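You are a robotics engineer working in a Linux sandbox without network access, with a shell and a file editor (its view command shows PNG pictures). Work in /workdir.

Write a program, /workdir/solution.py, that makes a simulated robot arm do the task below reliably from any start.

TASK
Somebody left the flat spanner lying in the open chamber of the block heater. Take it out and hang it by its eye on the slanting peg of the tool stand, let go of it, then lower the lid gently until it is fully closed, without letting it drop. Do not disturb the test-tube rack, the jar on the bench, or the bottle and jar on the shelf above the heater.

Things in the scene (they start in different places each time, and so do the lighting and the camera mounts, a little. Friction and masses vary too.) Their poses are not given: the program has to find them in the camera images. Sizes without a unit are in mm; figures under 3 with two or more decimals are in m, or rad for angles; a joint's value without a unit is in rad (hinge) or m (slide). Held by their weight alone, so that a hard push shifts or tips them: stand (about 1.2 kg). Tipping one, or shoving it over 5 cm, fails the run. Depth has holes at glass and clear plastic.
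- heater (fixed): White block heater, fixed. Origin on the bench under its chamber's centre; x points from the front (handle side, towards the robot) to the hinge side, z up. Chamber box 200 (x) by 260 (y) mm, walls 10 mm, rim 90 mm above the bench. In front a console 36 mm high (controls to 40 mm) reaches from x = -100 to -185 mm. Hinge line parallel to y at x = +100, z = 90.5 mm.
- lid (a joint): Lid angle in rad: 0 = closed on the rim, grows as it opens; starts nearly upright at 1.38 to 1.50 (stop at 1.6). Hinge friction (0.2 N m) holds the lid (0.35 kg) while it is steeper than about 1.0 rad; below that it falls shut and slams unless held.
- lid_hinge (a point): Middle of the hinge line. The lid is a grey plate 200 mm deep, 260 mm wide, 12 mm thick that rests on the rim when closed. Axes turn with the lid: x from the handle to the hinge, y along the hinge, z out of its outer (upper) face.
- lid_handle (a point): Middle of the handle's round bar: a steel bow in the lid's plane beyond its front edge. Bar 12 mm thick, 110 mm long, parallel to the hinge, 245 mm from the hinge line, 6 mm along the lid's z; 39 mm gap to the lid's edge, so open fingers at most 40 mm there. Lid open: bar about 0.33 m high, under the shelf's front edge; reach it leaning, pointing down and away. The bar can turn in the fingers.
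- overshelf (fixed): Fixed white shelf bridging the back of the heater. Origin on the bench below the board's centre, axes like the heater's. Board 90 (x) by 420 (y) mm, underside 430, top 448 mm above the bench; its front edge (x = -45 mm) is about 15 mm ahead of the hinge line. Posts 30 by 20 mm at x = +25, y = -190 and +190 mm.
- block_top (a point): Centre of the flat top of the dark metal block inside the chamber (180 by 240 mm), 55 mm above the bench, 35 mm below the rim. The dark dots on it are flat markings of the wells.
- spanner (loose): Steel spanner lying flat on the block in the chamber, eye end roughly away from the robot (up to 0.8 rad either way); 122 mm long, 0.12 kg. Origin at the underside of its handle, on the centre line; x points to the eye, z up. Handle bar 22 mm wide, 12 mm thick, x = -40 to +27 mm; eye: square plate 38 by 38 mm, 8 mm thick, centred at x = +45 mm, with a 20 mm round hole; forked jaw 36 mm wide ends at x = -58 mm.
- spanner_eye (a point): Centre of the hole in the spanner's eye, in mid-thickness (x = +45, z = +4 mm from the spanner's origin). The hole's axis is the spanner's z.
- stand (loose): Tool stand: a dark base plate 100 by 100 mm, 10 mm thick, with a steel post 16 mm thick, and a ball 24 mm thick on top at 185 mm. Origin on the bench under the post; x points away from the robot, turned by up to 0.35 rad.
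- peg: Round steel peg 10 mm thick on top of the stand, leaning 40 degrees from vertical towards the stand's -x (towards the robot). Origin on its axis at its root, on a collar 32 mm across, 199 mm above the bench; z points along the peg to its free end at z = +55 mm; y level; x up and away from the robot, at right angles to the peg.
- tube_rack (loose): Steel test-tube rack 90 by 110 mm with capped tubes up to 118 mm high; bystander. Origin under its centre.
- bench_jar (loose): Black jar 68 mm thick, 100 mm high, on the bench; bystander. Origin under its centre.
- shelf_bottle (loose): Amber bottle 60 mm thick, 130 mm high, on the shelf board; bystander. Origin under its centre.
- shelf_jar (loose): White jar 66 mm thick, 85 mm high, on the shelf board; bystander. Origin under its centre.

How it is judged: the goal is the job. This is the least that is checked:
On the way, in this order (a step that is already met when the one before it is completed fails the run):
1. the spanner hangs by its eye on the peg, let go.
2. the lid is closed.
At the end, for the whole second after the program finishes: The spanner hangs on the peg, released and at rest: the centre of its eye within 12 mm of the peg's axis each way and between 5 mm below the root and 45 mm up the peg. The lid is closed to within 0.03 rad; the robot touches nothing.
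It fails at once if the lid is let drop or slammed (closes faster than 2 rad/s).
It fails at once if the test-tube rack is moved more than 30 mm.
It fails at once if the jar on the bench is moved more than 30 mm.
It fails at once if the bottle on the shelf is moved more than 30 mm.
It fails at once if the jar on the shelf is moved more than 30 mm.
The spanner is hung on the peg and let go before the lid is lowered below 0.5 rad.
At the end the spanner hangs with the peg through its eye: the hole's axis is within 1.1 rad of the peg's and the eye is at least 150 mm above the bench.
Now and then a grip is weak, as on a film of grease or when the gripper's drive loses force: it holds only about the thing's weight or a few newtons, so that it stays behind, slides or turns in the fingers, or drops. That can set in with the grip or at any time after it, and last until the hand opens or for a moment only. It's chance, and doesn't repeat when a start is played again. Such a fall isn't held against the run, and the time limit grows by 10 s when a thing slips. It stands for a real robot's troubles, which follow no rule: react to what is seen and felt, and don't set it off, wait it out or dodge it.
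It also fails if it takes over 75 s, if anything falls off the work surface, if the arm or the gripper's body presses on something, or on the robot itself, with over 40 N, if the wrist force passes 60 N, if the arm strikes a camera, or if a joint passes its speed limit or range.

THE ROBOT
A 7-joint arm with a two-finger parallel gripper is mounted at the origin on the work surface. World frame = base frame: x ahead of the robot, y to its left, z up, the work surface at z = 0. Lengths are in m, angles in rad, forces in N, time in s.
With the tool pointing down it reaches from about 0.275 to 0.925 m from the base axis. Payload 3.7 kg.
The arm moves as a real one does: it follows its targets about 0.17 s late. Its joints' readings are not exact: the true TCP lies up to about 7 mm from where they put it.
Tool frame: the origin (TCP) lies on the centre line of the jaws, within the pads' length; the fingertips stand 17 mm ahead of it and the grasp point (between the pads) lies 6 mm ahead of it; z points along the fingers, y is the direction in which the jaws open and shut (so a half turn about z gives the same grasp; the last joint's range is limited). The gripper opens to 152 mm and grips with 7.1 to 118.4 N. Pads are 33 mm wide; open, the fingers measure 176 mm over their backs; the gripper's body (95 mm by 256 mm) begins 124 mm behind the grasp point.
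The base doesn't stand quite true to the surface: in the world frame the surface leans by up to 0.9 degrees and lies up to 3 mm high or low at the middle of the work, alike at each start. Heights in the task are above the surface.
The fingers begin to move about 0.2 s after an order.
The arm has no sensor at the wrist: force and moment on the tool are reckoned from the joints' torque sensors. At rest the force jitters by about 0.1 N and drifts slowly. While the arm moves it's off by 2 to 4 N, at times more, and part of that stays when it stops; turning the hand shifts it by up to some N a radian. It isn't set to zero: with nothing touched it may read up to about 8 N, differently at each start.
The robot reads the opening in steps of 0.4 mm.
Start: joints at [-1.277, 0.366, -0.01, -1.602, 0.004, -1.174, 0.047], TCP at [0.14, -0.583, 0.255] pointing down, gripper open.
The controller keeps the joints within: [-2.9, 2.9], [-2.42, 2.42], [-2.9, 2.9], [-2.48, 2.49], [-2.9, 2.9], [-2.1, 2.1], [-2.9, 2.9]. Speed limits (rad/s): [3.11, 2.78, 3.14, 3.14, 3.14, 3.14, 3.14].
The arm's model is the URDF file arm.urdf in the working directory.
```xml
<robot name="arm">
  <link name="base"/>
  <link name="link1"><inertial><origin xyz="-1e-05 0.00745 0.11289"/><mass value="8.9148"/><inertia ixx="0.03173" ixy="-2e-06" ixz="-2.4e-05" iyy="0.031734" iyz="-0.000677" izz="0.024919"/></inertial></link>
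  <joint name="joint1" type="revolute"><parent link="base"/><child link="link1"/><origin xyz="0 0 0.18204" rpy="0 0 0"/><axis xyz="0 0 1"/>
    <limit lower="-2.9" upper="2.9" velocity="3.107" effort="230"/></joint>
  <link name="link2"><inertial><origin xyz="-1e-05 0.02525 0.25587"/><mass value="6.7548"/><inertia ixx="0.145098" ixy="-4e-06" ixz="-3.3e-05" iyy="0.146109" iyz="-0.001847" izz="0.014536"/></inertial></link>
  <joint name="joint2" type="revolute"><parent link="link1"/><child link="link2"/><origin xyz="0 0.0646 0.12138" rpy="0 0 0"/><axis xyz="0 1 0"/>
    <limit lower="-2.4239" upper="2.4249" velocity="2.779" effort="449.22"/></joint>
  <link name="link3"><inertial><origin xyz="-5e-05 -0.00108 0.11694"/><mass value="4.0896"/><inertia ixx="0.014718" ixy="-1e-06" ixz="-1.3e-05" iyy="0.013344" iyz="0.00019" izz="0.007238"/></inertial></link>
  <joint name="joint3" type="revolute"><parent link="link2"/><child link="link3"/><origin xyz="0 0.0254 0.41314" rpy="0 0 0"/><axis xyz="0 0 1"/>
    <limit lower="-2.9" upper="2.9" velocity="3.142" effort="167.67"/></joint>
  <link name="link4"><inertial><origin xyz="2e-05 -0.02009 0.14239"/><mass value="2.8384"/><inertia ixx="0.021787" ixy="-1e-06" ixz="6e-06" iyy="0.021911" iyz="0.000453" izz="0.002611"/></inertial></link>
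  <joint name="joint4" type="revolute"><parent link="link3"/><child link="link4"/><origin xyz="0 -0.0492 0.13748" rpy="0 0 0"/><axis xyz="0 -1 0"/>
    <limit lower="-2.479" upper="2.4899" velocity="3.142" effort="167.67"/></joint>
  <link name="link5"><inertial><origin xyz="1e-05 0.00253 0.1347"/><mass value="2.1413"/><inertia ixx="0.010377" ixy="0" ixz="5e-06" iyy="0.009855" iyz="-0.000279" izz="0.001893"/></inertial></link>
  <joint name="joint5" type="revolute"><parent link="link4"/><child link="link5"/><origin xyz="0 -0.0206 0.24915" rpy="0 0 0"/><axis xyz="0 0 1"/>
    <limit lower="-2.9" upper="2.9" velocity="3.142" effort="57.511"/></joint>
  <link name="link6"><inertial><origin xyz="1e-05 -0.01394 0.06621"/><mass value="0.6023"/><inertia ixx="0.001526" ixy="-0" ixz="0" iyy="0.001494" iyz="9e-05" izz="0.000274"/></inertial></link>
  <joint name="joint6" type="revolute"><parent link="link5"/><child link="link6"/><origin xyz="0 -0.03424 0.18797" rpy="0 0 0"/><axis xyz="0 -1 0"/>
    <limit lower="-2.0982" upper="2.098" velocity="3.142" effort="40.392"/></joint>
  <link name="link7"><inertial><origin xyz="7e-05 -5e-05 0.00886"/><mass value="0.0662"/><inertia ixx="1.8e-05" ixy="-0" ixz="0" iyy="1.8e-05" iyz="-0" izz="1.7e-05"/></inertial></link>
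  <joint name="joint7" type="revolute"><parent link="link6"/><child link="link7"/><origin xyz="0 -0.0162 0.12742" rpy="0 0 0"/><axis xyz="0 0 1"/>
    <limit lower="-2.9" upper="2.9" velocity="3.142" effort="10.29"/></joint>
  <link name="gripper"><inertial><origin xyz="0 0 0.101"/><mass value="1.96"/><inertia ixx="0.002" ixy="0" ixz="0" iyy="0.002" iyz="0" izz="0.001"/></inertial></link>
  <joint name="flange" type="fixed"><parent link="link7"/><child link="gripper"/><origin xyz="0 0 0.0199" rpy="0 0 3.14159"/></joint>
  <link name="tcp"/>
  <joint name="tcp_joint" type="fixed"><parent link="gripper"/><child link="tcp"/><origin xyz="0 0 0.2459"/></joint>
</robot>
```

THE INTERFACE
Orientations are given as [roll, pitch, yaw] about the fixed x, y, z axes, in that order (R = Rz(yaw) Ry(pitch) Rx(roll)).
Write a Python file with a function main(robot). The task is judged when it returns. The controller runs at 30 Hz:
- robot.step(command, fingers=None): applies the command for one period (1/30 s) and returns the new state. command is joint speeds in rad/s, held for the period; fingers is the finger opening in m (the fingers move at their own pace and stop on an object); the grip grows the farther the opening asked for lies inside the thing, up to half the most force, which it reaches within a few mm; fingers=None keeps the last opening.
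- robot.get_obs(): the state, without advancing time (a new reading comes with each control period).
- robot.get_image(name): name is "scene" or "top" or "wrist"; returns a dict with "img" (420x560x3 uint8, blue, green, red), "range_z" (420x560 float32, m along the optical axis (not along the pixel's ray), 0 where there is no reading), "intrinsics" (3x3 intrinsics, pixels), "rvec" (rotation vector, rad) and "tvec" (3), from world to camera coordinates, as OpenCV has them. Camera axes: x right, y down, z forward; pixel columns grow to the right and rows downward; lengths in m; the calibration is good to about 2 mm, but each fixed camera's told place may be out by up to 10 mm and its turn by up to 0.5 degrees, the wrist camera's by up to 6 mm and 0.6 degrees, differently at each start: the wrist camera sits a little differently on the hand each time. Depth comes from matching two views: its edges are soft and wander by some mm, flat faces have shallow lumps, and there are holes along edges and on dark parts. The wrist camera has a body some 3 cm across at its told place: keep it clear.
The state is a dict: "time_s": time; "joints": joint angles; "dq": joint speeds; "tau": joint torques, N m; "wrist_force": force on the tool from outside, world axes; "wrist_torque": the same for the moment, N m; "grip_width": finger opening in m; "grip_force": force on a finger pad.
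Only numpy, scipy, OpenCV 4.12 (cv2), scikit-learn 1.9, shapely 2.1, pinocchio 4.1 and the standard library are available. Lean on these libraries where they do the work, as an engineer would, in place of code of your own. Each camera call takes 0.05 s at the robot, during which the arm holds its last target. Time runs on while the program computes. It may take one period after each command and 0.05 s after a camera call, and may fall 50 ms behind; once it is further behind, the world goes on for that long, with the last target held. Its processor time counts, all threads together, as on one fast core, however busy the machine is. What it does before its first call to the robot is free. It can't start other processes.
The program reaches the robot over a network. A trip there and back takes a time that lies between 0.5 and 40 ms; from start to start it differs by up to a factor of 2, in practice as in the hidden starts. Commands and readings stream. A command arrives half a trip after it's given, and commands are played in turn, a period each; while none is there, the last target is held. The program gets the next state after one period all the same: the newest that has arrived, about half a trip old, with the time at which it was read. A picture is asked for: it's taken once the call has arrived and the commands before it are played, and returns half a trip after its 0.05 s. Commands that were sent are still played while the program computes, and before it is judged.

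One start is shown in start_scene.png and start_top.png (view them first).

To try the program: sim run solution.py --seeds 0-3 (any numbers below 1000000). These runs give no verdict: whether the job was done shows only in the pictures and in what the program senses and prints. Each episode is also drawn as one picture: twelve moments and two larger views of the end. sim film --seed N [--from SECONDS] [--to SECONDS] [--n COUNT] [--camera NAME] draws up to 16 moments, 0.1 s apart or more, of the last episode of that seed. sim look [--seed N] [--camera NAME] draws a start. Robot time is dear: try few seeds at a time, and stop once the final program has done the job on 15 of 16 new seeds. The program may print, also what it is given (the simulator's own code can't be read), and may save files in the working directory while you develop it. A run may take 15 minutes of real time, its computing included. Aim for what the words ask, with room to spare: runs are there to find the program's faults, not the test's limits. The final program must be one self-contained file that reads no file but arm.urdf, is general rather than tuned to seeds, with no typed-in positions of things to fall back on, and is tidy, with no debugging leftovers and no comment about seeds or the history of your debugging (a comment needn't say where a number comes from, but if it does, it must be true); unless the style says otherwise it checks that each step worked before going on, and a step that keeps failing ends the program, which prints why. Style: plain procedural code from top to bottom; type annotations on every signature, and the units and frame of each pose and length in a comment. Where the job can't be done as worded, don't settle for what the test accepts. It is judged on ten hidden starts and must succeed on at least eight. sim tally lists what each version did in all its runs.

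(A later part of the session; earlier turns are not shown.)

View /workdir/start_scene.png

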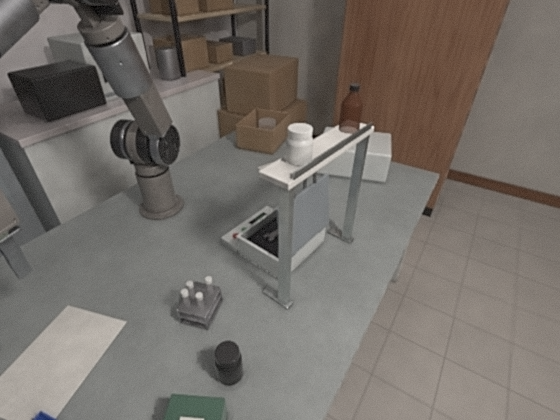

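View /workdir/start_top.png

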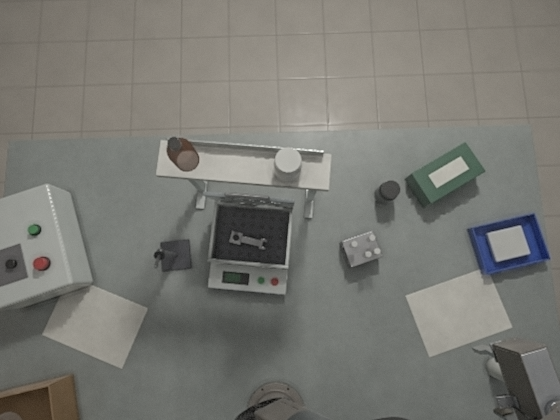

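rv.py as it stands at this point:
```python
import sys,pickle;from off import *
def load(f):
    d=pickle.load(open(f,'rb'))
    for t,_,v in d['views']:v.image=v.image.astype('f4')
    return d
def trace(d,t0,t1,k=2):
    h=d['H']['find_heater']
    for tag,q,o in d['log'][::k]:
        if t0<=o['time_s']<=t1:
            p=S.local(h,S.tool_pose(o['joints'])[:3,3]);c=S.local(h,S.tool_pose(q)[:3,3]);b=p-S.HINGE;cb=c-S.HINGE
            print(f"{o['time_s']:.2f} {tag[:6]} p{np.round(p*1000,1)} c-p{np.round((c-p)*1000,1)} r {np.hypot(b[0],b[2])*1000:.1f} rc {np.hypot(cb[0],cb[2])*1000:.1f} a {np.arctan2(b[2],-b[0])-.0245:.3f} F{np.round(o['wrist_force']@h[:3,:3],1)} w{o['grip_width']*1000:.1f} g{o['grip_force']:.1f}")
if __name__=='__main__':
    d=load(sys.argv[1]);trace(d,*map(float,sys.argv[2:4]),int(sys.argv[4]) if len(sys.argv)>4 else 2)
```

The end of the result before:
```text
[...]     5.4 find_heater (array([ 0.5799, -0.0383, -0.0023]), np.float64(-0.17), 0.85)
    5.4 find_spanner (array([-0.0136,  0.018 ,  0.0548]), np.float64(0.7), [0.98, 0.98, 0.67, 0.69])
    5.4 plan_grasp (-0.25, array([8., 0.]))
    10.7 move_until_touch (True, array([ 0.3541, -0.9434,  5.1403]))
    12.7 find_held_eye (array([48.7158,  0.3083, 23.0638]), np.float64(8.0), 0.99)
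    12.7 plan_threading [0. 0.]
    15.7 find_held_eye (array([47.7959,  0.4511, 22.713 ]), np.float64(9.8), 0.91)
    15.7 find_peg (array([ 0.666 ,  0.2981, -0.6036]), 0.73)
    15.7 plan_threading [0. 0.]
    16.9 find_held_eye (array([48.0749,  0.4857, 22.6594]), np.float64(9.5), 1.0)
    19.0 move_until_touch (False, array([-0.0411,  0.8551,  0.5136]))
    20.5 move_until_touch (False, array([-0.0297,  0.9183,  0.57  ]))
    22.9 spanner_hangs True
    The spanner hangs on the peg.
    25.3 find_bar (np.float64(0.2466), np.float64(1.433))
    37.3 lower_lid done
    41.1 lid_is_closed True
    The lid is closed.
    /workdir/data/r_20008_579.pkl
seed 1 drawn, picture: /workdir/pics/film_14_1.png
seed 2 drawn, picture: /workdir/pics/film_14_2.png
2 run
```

```bash
cd /workdir; python3 rv.py data/r_20013_589.pkl 9.2 11.8 3;python3 rv.py data/r_20013_589.pkl 33.5 47.5 6; echo; python3 rv.py data/r_20008_579.pkl 27 38.6 6
cat > fv.py <<'E'
from rv import *
ims=[]
for f in sys.argv[1:]:
    d=load(f);best={}
    for i,m,p,s in d['fits'][1:]:
        k=(i,len(m.edges))
        if k not in best or s>best[k][3]:best[k]=(i,m,p,s)
    for i,m,p,s in best.values():ims.append(draw(d['views'][i][2],m,p,f"{d['views'][i][1]:.1f} {s:.2f}",260))
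    for t,tt,v in d['views']:
        if t=='release_spanner':ims.append(cv2.resize(v.image[40:300,150:410],(260,260)).clip(0,255).astype('u1'))
sheet('m.png',ims,8)
E
python3 fv.py data/r_20013_589.pkl data/r_20008_579.pkl data/r_19905_594.pkl
```

View /workdir/m.png

View /workdir/pics/film_14_2.png

```text
9.22 pick_s p[-27.1 -14.   73.7] c-p[-0.6  0.4 -2.1] r 128.2 rc 129.1 a -0.156 F[-1.5  1.3  9.6] w32.0 g4.4
9.32 pick_s p[-27.1 -14.   73.6] c-p[-0.   0.   0.1] r 128.2 rc 128.2 a -0.157 F[-3.9  2.  18.6] w32.0 g8.9
9.43 pick_s p[-27.1 -14.   73.6] c-p[-0.   0.   0.1] r 128.2 rc 128.2 a -0.157 F[-3.9  1.9 18.3] w32.0 g8.9
9.53 pick_s p[-27.1 -14.   73.6] c-p[-0.   0.   0.1] r 128.2 rc 128.2 a -0.157 F[-3.9  1.6 18.4] w32.0 g8.9
9.62 pick_s p[-27.1 -14.   73.6] c-p[-0.  -0.   1.5] r 128.2 rc 128.0 a -0.157 F[-3.7  1.7 18.6] w32.0 g8.9
9.72 pick_s p[-27.1 -14.   73.6] c-p[-0.  -0.   1.5] r 128.2 rc 128.0 a -0.157 F[-3.6  1.7 18.5] w32.0 g8.9
9.82 pick_s p[-27.1 -14.   73.6] c-p[-0.  -0.   1.5] r 128.2 rc 128.0 a -0.157 F[-3.9  1.8 18.5] w32.0 g8.9
9.93 pick_s p[-26.4 -14.6  73.7] c-p[-0.7  0.6  1.4] r 127.5 rc 128.0 a -0.157 F[ 4.1 -2.7  7.8] w21.6 g59.6
10.03 pick_s p[-26.4 -14.7  73.6] c-p[-0.7  0.7  1.4] r 127.5 rc 128.0 a -0.157 F[ 3.5 -1.3  8. ] w21.6 g60.2
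10.12 pick_s p[-26.6 -14.5  73.6] c-p[-0.5  0.5  1.7] r 127.8 rc 128.0 a -0.157 F[-2.2  3.4 12.5] w21.9 g39.3
10.22 pick_s p[-26.6 -14.5  73.6] c-p[-1.   0.6  5.2] r 127.7 rc 128.1 a -0.157 F[-0.8  3.4 12.5] w21.9 g12.0
10.32 pick_s p[-26.6 -14.5  73.6] c-p[-2.3  0.7 15.6] r 127.7 rc 128.9 a -0.157 F[-0.8  3.5 12.6] w21.9 g10.6
10.43 pick_s p[-29.7 -14.1  74.7] c-p[-1.1  0.4 28.1] r 130.6 rc 131.3 a -0.146 F[ 1.   3.9 -1.4] w21.9 g7.3
10.53 pick_s p[-35.4 -13.4  82.7] c-p[ 1.4  0.1 33.6] r 135.6 rc 136.4 a -0.082 F[-1.3  4.1 -3.4] w21.6 g9.7
10.62 pick_s p[-35.6 -13.   98.5] c-p[-3.7  0.5 30.6] r 135.8 rc 144.5 a 0.035 F[ 0.9  2.  -2.2] w3.3 g0.0
10.72 pick_s p[-36.3 -12.8 115.3] c-p[-9.3  1.3 26.3] r 138.5 rc 154.2 a 0.155 F[ 2.3  2.6 -0.1] w0.4 g0.0
10.82 pick_s p[-40.4 -13.4 130. ] c-p[-11.4   2.8  24.1] r 145.8 rc 164.6 a 0.249 F[ 1.6  4.7 -0.4] w0.4 g0.0
10.93 pick_s p[-45.5 -13.6 143.5] c-p[-12.6   4.1  23.1] r 154.8 rc 175.4 a 0.325 F[-0.7  2.5 -2.8] w0.4 g0.0
11.03 pick_s p[-50.9 -13.2 156.5] c-p[-12.8   4.5  21.2] r 164.7 rc 185.5 a 0.388 F[ 1.5  4.1 -1.4] w0.4 g0.0
11.12 pick_s p[-56.4 -11.7 169. ] c-p[-10.3   3.4  14.8] r 175.0 rc 191.1 a 0.440 F[ 1.   2.  -1.7] w0.4 g0.0
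11.22 pick_s p[-61.  -10.1 179.2] c-p[-6.3  2.   5.7] r 183.8 rc 192.1 a 0.479 F[-1.9  1.2 -0.2] w0.4 g0.0
11.32 pick_s p[-63.6  -9.1 184.7] c-p[-3.7  1.   0.2] r 188.8 rc 192.1 a 0.498 F[0.3 3.6 0.3] w0.4 g0.0
11.43 pick_s p[-64.8  -8.7 186. ] c-p[-2.5  0.5 -1.1] r 190.4 rc 192.1 a 0.501 F[1.2 2.9 0.1] w0.4 g0.0
11.53 pick_s p[-65.3  -8.5 185.9] c-p[-2.   0.3 -1.1] r 190.9 rc 192.1 a 0.499 F[ 1.5  2.4 -0.2] w0.4 g0.0
11.62 search p[-65.4  -8.5 185.9] c-p[-1.8  0.3 -1.1] r 191.0 rc 192.1 a 0.499 F[ 1.5  2.5 -0.5] w0.4 g0.0
11.72 search p[-65.5  -8.5 185.9] c-p[-2.3  0.4  0.7] r 191.0 rc 193.4 a 0.499 F[ 1.4  2.4 -0.6] w0.4 g0.0
33.58 close_ p[ 79.4   2.6 336.4] c-p[ 2.7 -0.  -0.6] r 246.8 rc 246.0 a 1.463 F[-1.5 -2.7 -1.7] w37.9 g0.0
33.77 close_ p[ 82.    2.8 336.8] c-p[ 0.  -0.2 -0.9] r 246.9 rc 246.0 a 1.474 F[-0.8 -2.5 -1.6] w37.9 g0.0
33.98 close_ p[ 82.4   2.6 337. ] c-p[-0.3 -0.  -1.2] r 247.1 rc 246.0 a 1.475 F[-1.6 -2.8 -2. ] w37.9 g0.0
34.17 close_ p[ 82.3   1.9 337.1] c-p[-0.2  0.7 -1.2] r 247.2 rc 246.0 a 1.475 F[-1.7 -2.3 -1.7] w20.1 g0.0
34.38 close_ p[ 82.3   1.8 337.1] c-p[-0.2  0.8 -1.2] r 247.2 rc 246.0 a 1.475 F[-1.8 -2.6 -1.2] w16.0 g0.0
34.58 close_ p[ 82.3   1.8 337.1] c-p[-0.2  0.9 -1.2] r 247.2 rc 246.0 a 1.475 F[-1.8 -2.5 -0.9] w16.0 g0.0
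34.77 close_ p[ 82.3   1.8 336.4] c-p[-0.2  0.9 -0.6] r 246.5 rc 246.0 a 1.475 F[-2.7 -3.1 -2.3] w12.3 g0.3
34.98 lower_ p[ 82.4   1.8 336.3] c-p[-0.8  0.9 -0.5] r 246.4 rc 246.0 a 1.475 F[-2.2 -3.3  3.8] w11.9 g13.1
35.17 lower_ p[ 82.4   1.8 336.3] c-p[-4.   0.8 -0.8] r 246.4 rc 246.0 a 1.475 F[-2.1 -3.2  3.7] w11.9 g13.1
35.38 lower_ p[ 82.2   1.7 336.1] c-p[-9.8  0.9 -1.2] r 246.3 rc 246.0 a 1.474 F[-2.6 -0.2 17.4] w11.9 g14.4
35.58 lower_ p[ 78.6   1.7 335.9] c-p[-13.9   0.9  -1.5] r 246.4 rc 246.5 a 1.459 F[-1.7  3.8 10.7] w11.9 g13.7
35.77 lower_ p[ 72.3   1.7 335.5] c-p[-16.6   0.9  -2.6] r 246.6 rc 246.5 a 1.434 F[-0.6  7.1  1.7] w11.9 g13.3
35.98 lower_ p[ 63.7   1.8 334.6] c-p[-20.    0.8  -4.1] r 246.7 rc 246.5 a 1.399 F[-1.   4.   4.2] w11.9 g13.4
36.17 lower_ p[ 52.6   2.  332.9] c-p[-22.9   0.6  -6.2] r 247.0 rc 246.5 a 1.353 F[-2.7  0.5  6.9] w11.9 g13.4
36.38 lower_ p[ 40.    2.2 330.3] c-p[-24.3   0.4  -8.2] r 247.2 rc 246.5 a 1.301 F[-2.1 -3.7  9. ] w11.9 g13.4
36.58 lower_ p[ 26.7   2.4 326. ] c-p[-24.7   0.2  -9.3] r 246.7 rc 246.5 a 1.244 F[-3.  -7.8 10.3] w11.9 g13.2
36.77 lower_ p[ 12.9   2.5 320.7] c-p[-24.4   0.1 -10.1] r 246.1 rc 246.7 a 1.185 F[-3.5 -7.7 10.8] w11.9 g13.1
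36.98 lower_ p[ -0.6   2.7 314.4] c-p[-23.8  -0.  -10.6] r 245.5 rc 246.9 a 1.124 F[-7.  -7.1 12.9] w11.9 g12.9
37.17 lower_ p[-13.8   2.8 307.2] c-p[-23.1  -0.2 -11. ] r 244.8 rc 247.1 a 1.063 F[-6.1 -7.6 10.7] w11.9 g12.6
37.38 lower_ p[-26.6   2.9 299.3] c-p[-22.5  -0.3 -11.5] r 244.1 rc 247.3 a 1.001 F[-9.  -5.8  9. ] w11.9 g12.4
37.58 lower_ p[-38.9   3.  290.4] c-p[-21.7  -0.4 -11.8] r 243.5 rc 247.4 a 0.939 F[-7.9 -6.9  8.4] w11.9 g12.2
37.77 lower_ p[-50.7   3.1 280.9] c-p[-20.9  -0.5 -12.2] r 242.9 rc 247.5 a 0.877 F[-4.9 -6.5  4.6] w11.9 g11.9
37.98 lower_ p[-64.9   3.2 269.4] c-p[-16.4  -0.6 -10.6] r 243.3 rc 247.4 a 0.802 F[ 10.7   1.  -15.5] w11.9 g12.1
38.17 lower_ p[-73.6   3.  262. ] c-p[-7.4 -0.4 -4.4] r 244.0 rc 246.4 a 0.755 F[ 17.7   5.2 -19.4] w11.9 g12.4
38.38 lower_ p[-74.6   3.  261.2] c-p[-5.6 -0.4 -4.3] r 244.2 rc 245.3 a 0.750 F[ 20.2   3.8 -20.5] w11.9 g12.4
38.58 lower_ p[-74.6   3.  261.2] c-p[-4.7 -0.4 -5. ] r 244.2 rc 244.1 a 0.749 F[ 20.3   3.7 -20.5] w11.9 g12.4
38.77 lower_ p[-74.6   3.  261.2] c-p[-3.8 -0.4 -5.8] r 244.2 rc 242.9 a 0.749 F[ 20.2   3.9 -20.4] w11.9 g12.4
38.98 lower_ p[-75.1   3.2 260.3] c-p[-3.9 -0.5 -6.1] r 243.9 rc 242.5 a 0.746 F[-9.9 -5.3  9. ] w11.9 g12.6
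39.17 lower_ p[-76.1   3.2 259.1] c-p[-5.9 -0.6 -7.8] r 243.8 rc 242.9 a 0.739 F[-13.4  -3.8  12.3] w11.9 g12.6
39.38 lower_ p[-79.    3.2 255.9] c-p[-7.7 -0.6 -9.8] r 243.7 rc 243.1 a 0.721 F[-6.5 -2.6  5.2] w11.9 g12.6
39.58 lower_ p[-84.2   3.2 249.7] c-p[ -8.7  -0.6 -11.4] r 243.5 rc 243.0 a 0.688 F[ 0.2  0.1 -0.9] w11.9 g12.4
39.77 lower_ p[-92.5   3.3 239.4] c-p[ -7.4  -0.7 -10.7] r 243.3 rc 243.0 a 0.634 F[-0.8 -1.4 -1.2] w11.9 g12.3
39.98 lower_ p[-100.4    3.3  229.1] c-p[ -5.6  -0.7 -10. ] r 243.7 rc 242.9 a 0.580 F[ 1.   2.9 -2.4] w11.9 g12.4
40.17 lower_ p[-107.1    3.3  219.5] c-p[-4.2 -0.7 -9.4] r 244.0 rc 242.8 a 0.532 F[ 2.6  7.8 -2.1] w11.9 g12.5
40.38 lower_ p[-112.7    3.3  210.6] c-p[-2.1 -0.7 -7.3] r 244.2 rc 242.6 a 0.490 F[ 3.6 13.4 -1.9] w11.9 g12.7
40.58 lower_ p[-116.5    3.2  203.8] c-p[-1.  -0.6 -6.2] r 244.3 rc 242.4 a 0.458 F[ 4.7 12.7 -2.9] w11.9 g12.8
40.77 lower_ p[-119.4    3.1  198.2] c-p[-0.  -0.5 -5.1] r 244.4 rc 242.2 a 0.432 F[ 4.5 16.1 -5.5] w11.9 g13.0
40.98 lower_ p[-121.6    3.   193.7] c-p[ 1.  -0.4 -3.8] r 244.5 rc 242.0 a 0.411 F[ 5.7 15.8 -3.5] w11.9 g13.2
41.17 lower_ p[-123.2    2.9  190.3] c-p[ 1.2 -0.3 -3.9] r 244.5 rc 241.8 a 0.396 F[ 2.6 14.4 -1.9] w11.9 g13.1
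41.38 lower_ p[-124.7    2.8  186.6] c-p[ 0.8 -0.2 -4.9] r 244.4 rc 241.7 a 0.380 F[-0.3 13.4 -0.1] w11.9 g13.1
41.58 lower_ p[-126.7    2.7  181.8] c-p[ 0.8 -0.1 -5.4] r 244.4 rc 241.7 a 0.358 F[-0.1 14.2 -1.3] w11.9 g13.1
41.77 lower_ p[-128.6    2.5  176.7] c-p[ 0.7  0.1 -5.8] r 244.3 rc 241.7 a 0.336 F[ 1.2 11.8  1.3] w11.9 g13.1
41.98 lower_ p[-130.6    2.4  171. ] c-p[ 0.7  0.3 -6.2] r 244.3 rc 241.7 a 0.311 F[ 0.7 12.2 -0.4] w11.9 g13.1
42.17 lower_ p[-132.5    2.2  165.2] c-p[ 0.9  0.4 -5.8] r 244.2 rc 241.7 a 0.286 F[-0.6 11.  -0.5] w11.9 g13.1
42.38 lower_ p[-134.2    2.1  159.6] c-p[ 0.9  0.6 -6.4] r 244.2 rc 241.6 a 0.262 F[ 0.6 11.9 -0.4] w11.9 g13.1
42.58 lower_ p[-135.8    1.9  153.5] c-p[ 1.   0.7 -6.1] r 244.1 rc 241.6 a 0.237 F[-0.4 11.7 -1.7] w11.9 g13.1
42.77 lower_ p[-137.3    1.8  147.7] c-p[ 1.1  0.9 -6.3] r 244.1 rc 241.6 a 0.212 F[-2.7  8.  -2.3] w11.9 g13.1
42.98 lower_ p[-138.6    1.6  141.6] c-p[ 1.2  1.  -6.6] r 244.0 rc 241.6 a 0.187 F[ 0.3 10.9 -1.6] w11.9 g13.0
43.17 lower_ p[-139.8    1.5  135.3] c-p[ 1.4  1.1 -6.2] r 244.0 rc 241.5 a 0.160 F[ 1.1 11.3 -1.1] w11.9 g13.1
43.38 lower_ p[-140.9    1.5  129.3] c-p[ 1.8  1.1 -5. ] r 244.0 rc 241.5 a 0.135 F[ 2.8  9.4 -2. ] w11.9 g13.2
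43.58 lower_ p[-141.7    1.5  124.2] c-p[ 2.3  1.1 -3.7] r 244.1 rc 241.3 a 0.114 F[ 7.2 10.1 -3.4] w11.9 g13.5
43.77 lower_ p[-142.3    1.5  120.1] c-p[ 2.8  1.1 -2.6] r 244.1 rc 241.0 a 0.097 F[ 9.8  9.7 -4.1] w11.9 g13.8
43.98 lower_ p[-142.7    1.5  116.8] c-p[ 3.3  1.1 -1.7] r 244.1 rc 240.7 a 0.083 F[11.   9.5 -1.4] w11.9 g14.1
44.17 lower_ p[-143.     1.5  113.9] c-p[ 3.9  1.1 -0.8] r 244.1 rc 240.2 a 0.072 F[14.5  9.6 -2.5] w11.9 g14.5
44.38 lower_ p[-143.2    1.6  111.8] c-p[4.5 1.1 0.2] r 244.1 rc 239.6 a 0.063 F[12.6 10.4 -3.6] w11.9 g14.3
44.58 lower_ p[-143.3    1.6  110.5] c-p[ 4.9  1.  -0.1] r 244.1 rc 239.2 a 0.057 F[11.7  7.1 -4.9] w11.9 g14.1
44.77 lower_ p[-143.4    1.6  108.7] c-p[ 5.2  1.  -0.2] r 244.0 rc 238.8 a 0.050 F[ 9.6  7.  -5.1] w11.9 g14.0
44.98 lower_ p[-143.5    1.6  106.8] c-p[ 5.5  1.  -0.3] r 244.0 rc 238.5 a 0.043 F[ 9.   5.2 -2.3] w11.9 g13.9
45.17 lower_ p[-143.6    1.6  104.8] c-p[ 5.8  1.  -0.3] r 244.0 rc 238.2 a 0.034 F[ 6.7  5.5 -1.5] w11.9 g13.8
45.38 lower_ p[-143.7    1.6  102.7] c-p[ 6.   1.  -0.1] r 244.0 rc 238.0 a 0.025 F[ 8.7  5.9 -1.5] w11.9 g13.8
45.58 lower_ p[-143.7    1.6  100.8] c-p[6.3 1.  0.3] r 243.9 rc 237.7 a 0.018 F[ 6.9  5.2 -2.5] w11.9 g13.7
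45.77 lower_ p[-143.8    1.6   99.1] c-p[6.4 1.  0.1] r 243.9 rc 237.5 a 0.011 F[ 5.8  3.7 -2. ] w11.9 g13.6
45.98 lower_ p[-143.7    1.6   98.2] c-p[-0.1  0.1  0.4] r 243.8 rc 243.9 a 0.007 F[-2.6  2.4 22.7] w11.9 g13.6
46.17 lower_ p[-143.7    1.2   98. ] c-p[-0.1  0.5  0.6] r 243.8 rc 243.9 a 0.006 F[-0.7 -4.  -1.3] w19.3 g0.0
46.38 lower_ p[-143.8    1.1   98. ] c-p[-0.   0.6  0.6] r 243.9 rc 243.9 a 0.006 F[-1.7 -4.1 -0.4] w33.9 g0.0
46.58 lower_ p[-143.8    1.1   98. ] c-p[-0.   0.6  0.6] r 243.9 rc 243.9 a 0.006 F[-1.8 -4.3 -0.5] w33.9 g0.0
46.77 lower_ p[-143.8    1.    98. ] c-p[-0.8 -1.3  5.9] r 243.9 rc 245.0 a 0.006 F[-1.7 -4.1 -0.5] w33.9 g0.0
46.98 lower_ p[-148.2    0.   102.7] c-p[-0.7 -9.2 25.5] r 248.5 rc 251.7 a 0.025 F[-0.5 -2.9 -0.8] w33.9 g0.0
47.17 lower_ p[-151.3   -8.7  128.2] c-p[-2.8 -9.  21.9] r 254.1 rc 261.0 a 0.124 F[-0.2 -1.8 -2.1] w33.9 g0.0
47.38 lower_ p[-153.8  -17.3  149.2] c-p[-1.2 -1.9  4.5] r 260.6 rc 262.8 a 0.203 F[-1.7 -3.4 -0.9] w33.9 g0.0

27.19 close_ p[ 72.5  -3.  336.6] c-p[-0.4  0.3 -1. ] r 247.6 rc 246.6 a 1.435 F[-2.7 -1.8 -2.5] w19.3 g0.0
27.39 close_ p[ 72.5  -3.  336.5] c-p[-0.4  0.3 -1. ] r 247.6 rc 246.6 a 1.435 F[-3.1 -1.8 -2.6] w16.0 g0.0
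27.59 close_ p[ 72.5  -3.  336.5] c-p[-0.4  0.3 -1. ] r 247.6 rc 246.6 a 1.435 F[-3.  -2.  -2.3] w16.0 g0.0
27.79 close_ p[ 71.8  -3.  335.6] c-p[ 0.3  0.3 -0. ] r 246.7 rc 246.6 a 1.432 F[-2.1 -0.7 -8.6] w12.3 g2.4
27.99 lower_ p[ 71.8  -2.9 335.5] c-p[-0.1  0.2 -0. ] r 246.6 rc 246.6 a 1.432 F[-0.1 -3.7 -9.7] w11.9 g11.4
28.19 lower_ p[ 71.8  -2.9 335.5] c-p[-3.3  0.2 -0.4] r 246.6 rc 246.6 a 1.432 F[-0.  -4.2 -9.6] w11.9 g11.4
28.39 lower_ p[ 70.9  -3.1 335. ] c-p[-6.7  0.4 -0.1] r 246.3 rc 247.0 a 1.428 F[-3.7  5.2 27.9] w11.9 g14.0
28.59 lower_ p[ 68.1  -3.1 334.6] c-p[-4.1  0.4  1.5] r 246.2 rc 248.2 a 1.416 F[-2.2  4.3 19.8] w11.9 g12.6
28.79 lower_ p[ 67.   -3.1 334.5] c-p[-3.1  0.4  2.6] r 246.2 rc 249.2 a 1.412 F[-1.1  4.3 18.6] w11.9 g12.4
28.99 lower_ p[ 66.2  -3.1 334.4] c-p[-3.   0.4  3.5] r 246.2 rc 250.1 a 1.409 F[-1.3  5.  16. ] w11.9 g12.3
29.19 lower_ p[ 64.8  -3.1 334.2] c-p[-4.9  0.4  4. ] r 246.2 rc 250.8 a 1.403 F[-0.9  3.3 11.6] w11.9 g12.0
29.39 lower_ p[ 61.2  -3.1 333.7] c-p[-7.6  0.4  3.8] r 246.3 rc 251.4 a 1.388 F[-2.3  3.5  3.9] w11.9 g11.7
29.59 lower_ p[ 54.5  -2.9 332.9] c-p[-9.9  0.3  3. ] r 246.6 rc 251.6 a 1.361 F[  1.7   0.2 -16.9] w11.9 g11.4
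29.79 lower_ p[ 43.2  -2.8 330.8] c-p[-7.9  0.1  2.3] r 247.0 rc 251.1 a 1.314 F[  4.8  -3.8 -27.9] w11.9 g11.8
29.99 lower_ p[ 34.8  -2.7 329. ] c-p[-6.   0.   1.6] r 247.2 rc 250.5 a 1.279 F[  4.6  -4.6 -25.1] w11.9 g11.8
30.19 lower_ p[ 28.2  -2.7 327.2] c-p[-8.   0.   0.2] r 247.3 rc 249.9 a 1.252 F[  4.8  -2.4 -22.1] w11.9 g11.9
30.39 lower_ p[ 19.9  -2.6 324.7] c-p[-10.8  -0.   -1.8] r 247.5 rc 249.6 a 1.217 F[  3.7  -1.7 -17.8] w11.9 g11.9
30.59 lower_ p[  9.   -2.6 321. ] c-p[-13.2  -0.1  -3.9] r 247.8 rc 249.4 a 1.170 F[  3.2  -2.1 -13.6] w11.9 g12.0
30.79 lower_ p[ -3.8  -2.5 315.9] c-p[-13.7  -0.2  -5.6] r 248.1 rc 249.3 a 1.115 F[  2.6  -1.3 -12.2] w11.9 g12.0
30.99 lower_ p[-17.2  -2.4 309.7] c-p[-13.2  -0.3  -6.8] r 248.6 rc 249.2 a 1.055 F[  3.7  -3.3 -11.3] w11.9 g12.0
31.19 lower_ p[-30.1  -2.3 302.8] c-p[-12.7  -0.4  -8.1] r 248.9 rc 249.2 a 0.997 F[ 0.9 -1.7 -7.8] w11.9 g12.1
31.39 lower_ p[-42.8  -2.2 294.9] c-p[-11.9  -0.5  -9.1] r 249.3 rc 249.1 a 0.936 F[-0.  -1.2 -4.4] w11.9 g12.1
31.59 lower_ p[-55.1  -2.1 286. ] c-p[-11.   -0.6  -9.8] r 249.5 rc 249.1 a 0.876 F[-0.9 -3.2 -2.3] w11.9 g12.1
31.79 lower_ p[-66.5  -1.9 276.6] c-p[-10.2  -0.8 -10.6] r 249.7 rc 249.1 a 0.817 F[ 2.  -4.4 -7.2] w11.9 g12.2
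31.99 lower_ p[-76.6  -1.7 268.1] c-p[ -7.6  -1.  -10.5] r 250.5 rc 248.7 a 0.764 F[ 14.5  -5.8 -21.1] w11.9 g12.3
32.19 lower_ p[-83.   -1.5 262.6] c-p[-4.6 -1.2 -9.9] r 251.2 rc 248.0 a 0.730 F[ 13.8  -2.7 -17.5] w11.9 g12.3
32.39 lower_ p[-87.4  -1.5 257.4] c-p[ -4.9  -1.1 -10.5] r 250.9 rc 247.9 a 0.703 F[-5.7  2.1 -0.5] w11.9 g12.1
32.59 lower_ p[-92.8  -1.6 250.2] c-p[-2.3 -1.1 -5.8] r 250.4 rc 248.5 a 0.667 F[-13.4   7.7   5. ] w11.9 g12.1
32.79 lower_ p[-94.8  -1.5 247.8] c-p[-2.7 -1.2 -6. ] r 250.4 rc 248.7 a 0.655 F[-0.9  3.6 -2.4] w11.9 g12.2
32.99 lower_ p[-97.9  -1.5 243.3] c-p[-3.6 -1.1 -6.6] r 250.0 rc 248.9 a 0.633 F[-10.3   6.6   3. ] w11.9 g12.2
33.19 lower_ p[-101.5   -1.4  238.1] c-p[-5.5 -1.2 -9. ] r 249.8 rc 249.1 a 0.608 F[-2.5  2.6 -2.7] w11.9 g12.2
33.39 lower_ p[-107.1   -1.5  229.2] c-p[-6.  -1.2 -9.8] r 249.2 rc 249.1 a 0.566 F[-3.7  6.8 -3.1] w11.9 g12.2
33.59 lower_ p[-112.7   -1.4  219.6] c-p[-5.8 -1.3 -9.6] r 248.9 rc 249.0 a 0.521 F[-1.9  5.  -1.2] w11.9 g12.3
33.79 lower_ p[-118.3   -1.3  210. ] c-p[-5.  -1.3 -9.3] r 248.9 rc 249.0 a 0.476 F[ 0.4  6.4 -3.2] w11.9 g12.3
33.99 lower_ p[-123.2   -1.2  200.7] c-p[-4.3 -1.5 -9.1] r 248.9 rc 248.9 a 0.434 F[ 5.1 -0.3 -5.8] w11.9 g12.5
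34.19 lower_ p[-127.3   -1.1  191.9] c-p[-3.7 -1.6 -9.2] r 248.9 rc 248.7 a 0.395 F[ 6.7 -3.1 -8.1] w11.9 g12.8
34.39 lower_ p[-131.    -1.1  182.8] c-p[-3.2 -1.6 -9. ] r 248.8 rc 248.6 a 0.356 F[ 7.3 -0.7 -6.8] w11.9 g12.8
34.59 lower_ p[-134.2   -1.   174.1] c-p[-2.7 -1.6 -8.7] r 248.6 rc 248.4 a 0.318 F[ 4.  -0.2 -5.4] w11.9 g12.7
34.79 lower_ p[-136.8   -1.   165.7] c-p[-2.4 -1.7 -8.5] r 248.5 rc 248.4 a 0.283 F[ 3.8 -2.7 -5.4] w11.9 g12.8
34.99 lower_ p[-139.    -0.9  157.5] c-p[-2.2 -1.7 -8.3] r 248.3 rc 248.3 a 0.249 F[ 3.6 -1.1 -3.4] w11.9 g12.8
35.19 lower_ p[-140.9   -0.9  149.6] c-p[-2.  -1.8 -8.1] r 248.0 rc 248.2 a 0.216 F[ 5.5 -0.7 -4.5] w11.9 g12.9
35.39 lower_ p[-142.4   -0.9  141.9] c-p[-1.7 -1.8 -7.8] r 247.8 rc 248.0 a 0.184 F[ 7.9 -3.1 -6.5] w11.9 g13.1
35.59 lower_ p[-143.7   -0.9  134.3] c-p[-1.2 -1.8 -6.8] r 247.6 rc 247.7 a 0.153 F[13.  -2.  -6.1] w11.9 g13.8
35.79 lower_ p[-144.6   -0.9  127.6] c-p[-0.2 -1.8 -3.8] r 247.4 rc 247.1 a 0.126 F[18.8  0.8 -4. ] w11.9 g14.8
35.99 lower_ p[-145.    -0.9  123.6] c-p[ 0.7 -1.8 -1.6] r 247.3 rc 246.4 a 0.110 F[22.1  1.4 -6.3] w11.9 g15.5
36.19 lower_ p[-145.2   -0.9  121.3] c-p[ 1.4 -1.8 -1. ] r 247.1 rc 245.6 a 0.101 F[17.5  3.1 -5.4] w11.9 g15.0
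36.39 lower_ p[-145.3   -0.9  119.3] c-p[ 1.7 -1.8 -1.8] r 247.0 rc 245.1 a 0.092 F[12.9  4.1 -5. ] w11.9 g14.6
36.59 lower_ p[-145.5   -0.9  116.3] c-p[ 2.  -1.7 -2. ] r 246.9 rc 244.7 a 0.080 F[13.7  3.3 -4.9] w11.9 g14.4
36.79 lower_ p[-145.7   -0.9  113.1] c-p[ 2.3 -1.7 -1.5] r 246.7 rc 244.3 a 0.067 F[13.7  5.9 -4.3] w11.9 g14.1
36.99 lower_ p[-145.7   -0.9  110.3] c-p[ 2.6 -1.7 -1.1] r 246.5 rc 243.9 a 0.056 F[11.4  6.  -3.4] w11.9 g13.9
37.19 lower_ p[-145.8   -0.9  107.8] c-p[ 2.8 -1.7 -0.9] r 246.4 rc 243.5 a 0.046 F[10.9  6.5 -3.2] w11.9 g13.8
37.39 lower_ p[-145.7   -1.2  106.3] c-p[-0.1  0.1  0.5] r 246.2 rc 246.3 a 0.040 F[ 3.1 10.3 21.6] w11.9 g14.0
37.59 lower_ p[-146.2   -1.7  106.1] c-p[0.5 0.7 0.7] r 246.7 rc 246.3 a 0.039 F[-2.8 -2.4 -2.3] w15.6 g0.0
37.79 lower_ p[-146.2   -1.9  106.1] c-p[0.5 0.8 0.7] r 246.7 rc 246.3 a 0.039 F[ 0.3  1.  -1.6] w33.5 g0.0
37.99 lower_ p[-146.2   -1.9  106.1] c-p[0.5 0.9 0.7] r 246.7 rc 246.3 a 0.039 F[-0.3  0.2 -1.5] w33.9 g0.0
38.19 lower_ p[-146.2   -1.9  106.1] c-p[-0.   2.   4.1] r 246.7 rc 247.0 a 0.039 F[-0.   0.3 -1.7] w33.9 g0.0
38.39 lower_ p[-150.3   -2.2  109.1] c-p[ 0.4  9.8 22.5] r 251.0 rc 253.2 a 0.050 F[-2.9 -0.4 -5. ] w33.9 g0.0
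38.59 lower_ p[-152.     6.3  133.2] c-p[-4.3 10.9 22.9] r 255.6 rc 264.6 a 0.143 F[-1.1  1.4 -2.5] w33.9 g0.0
```

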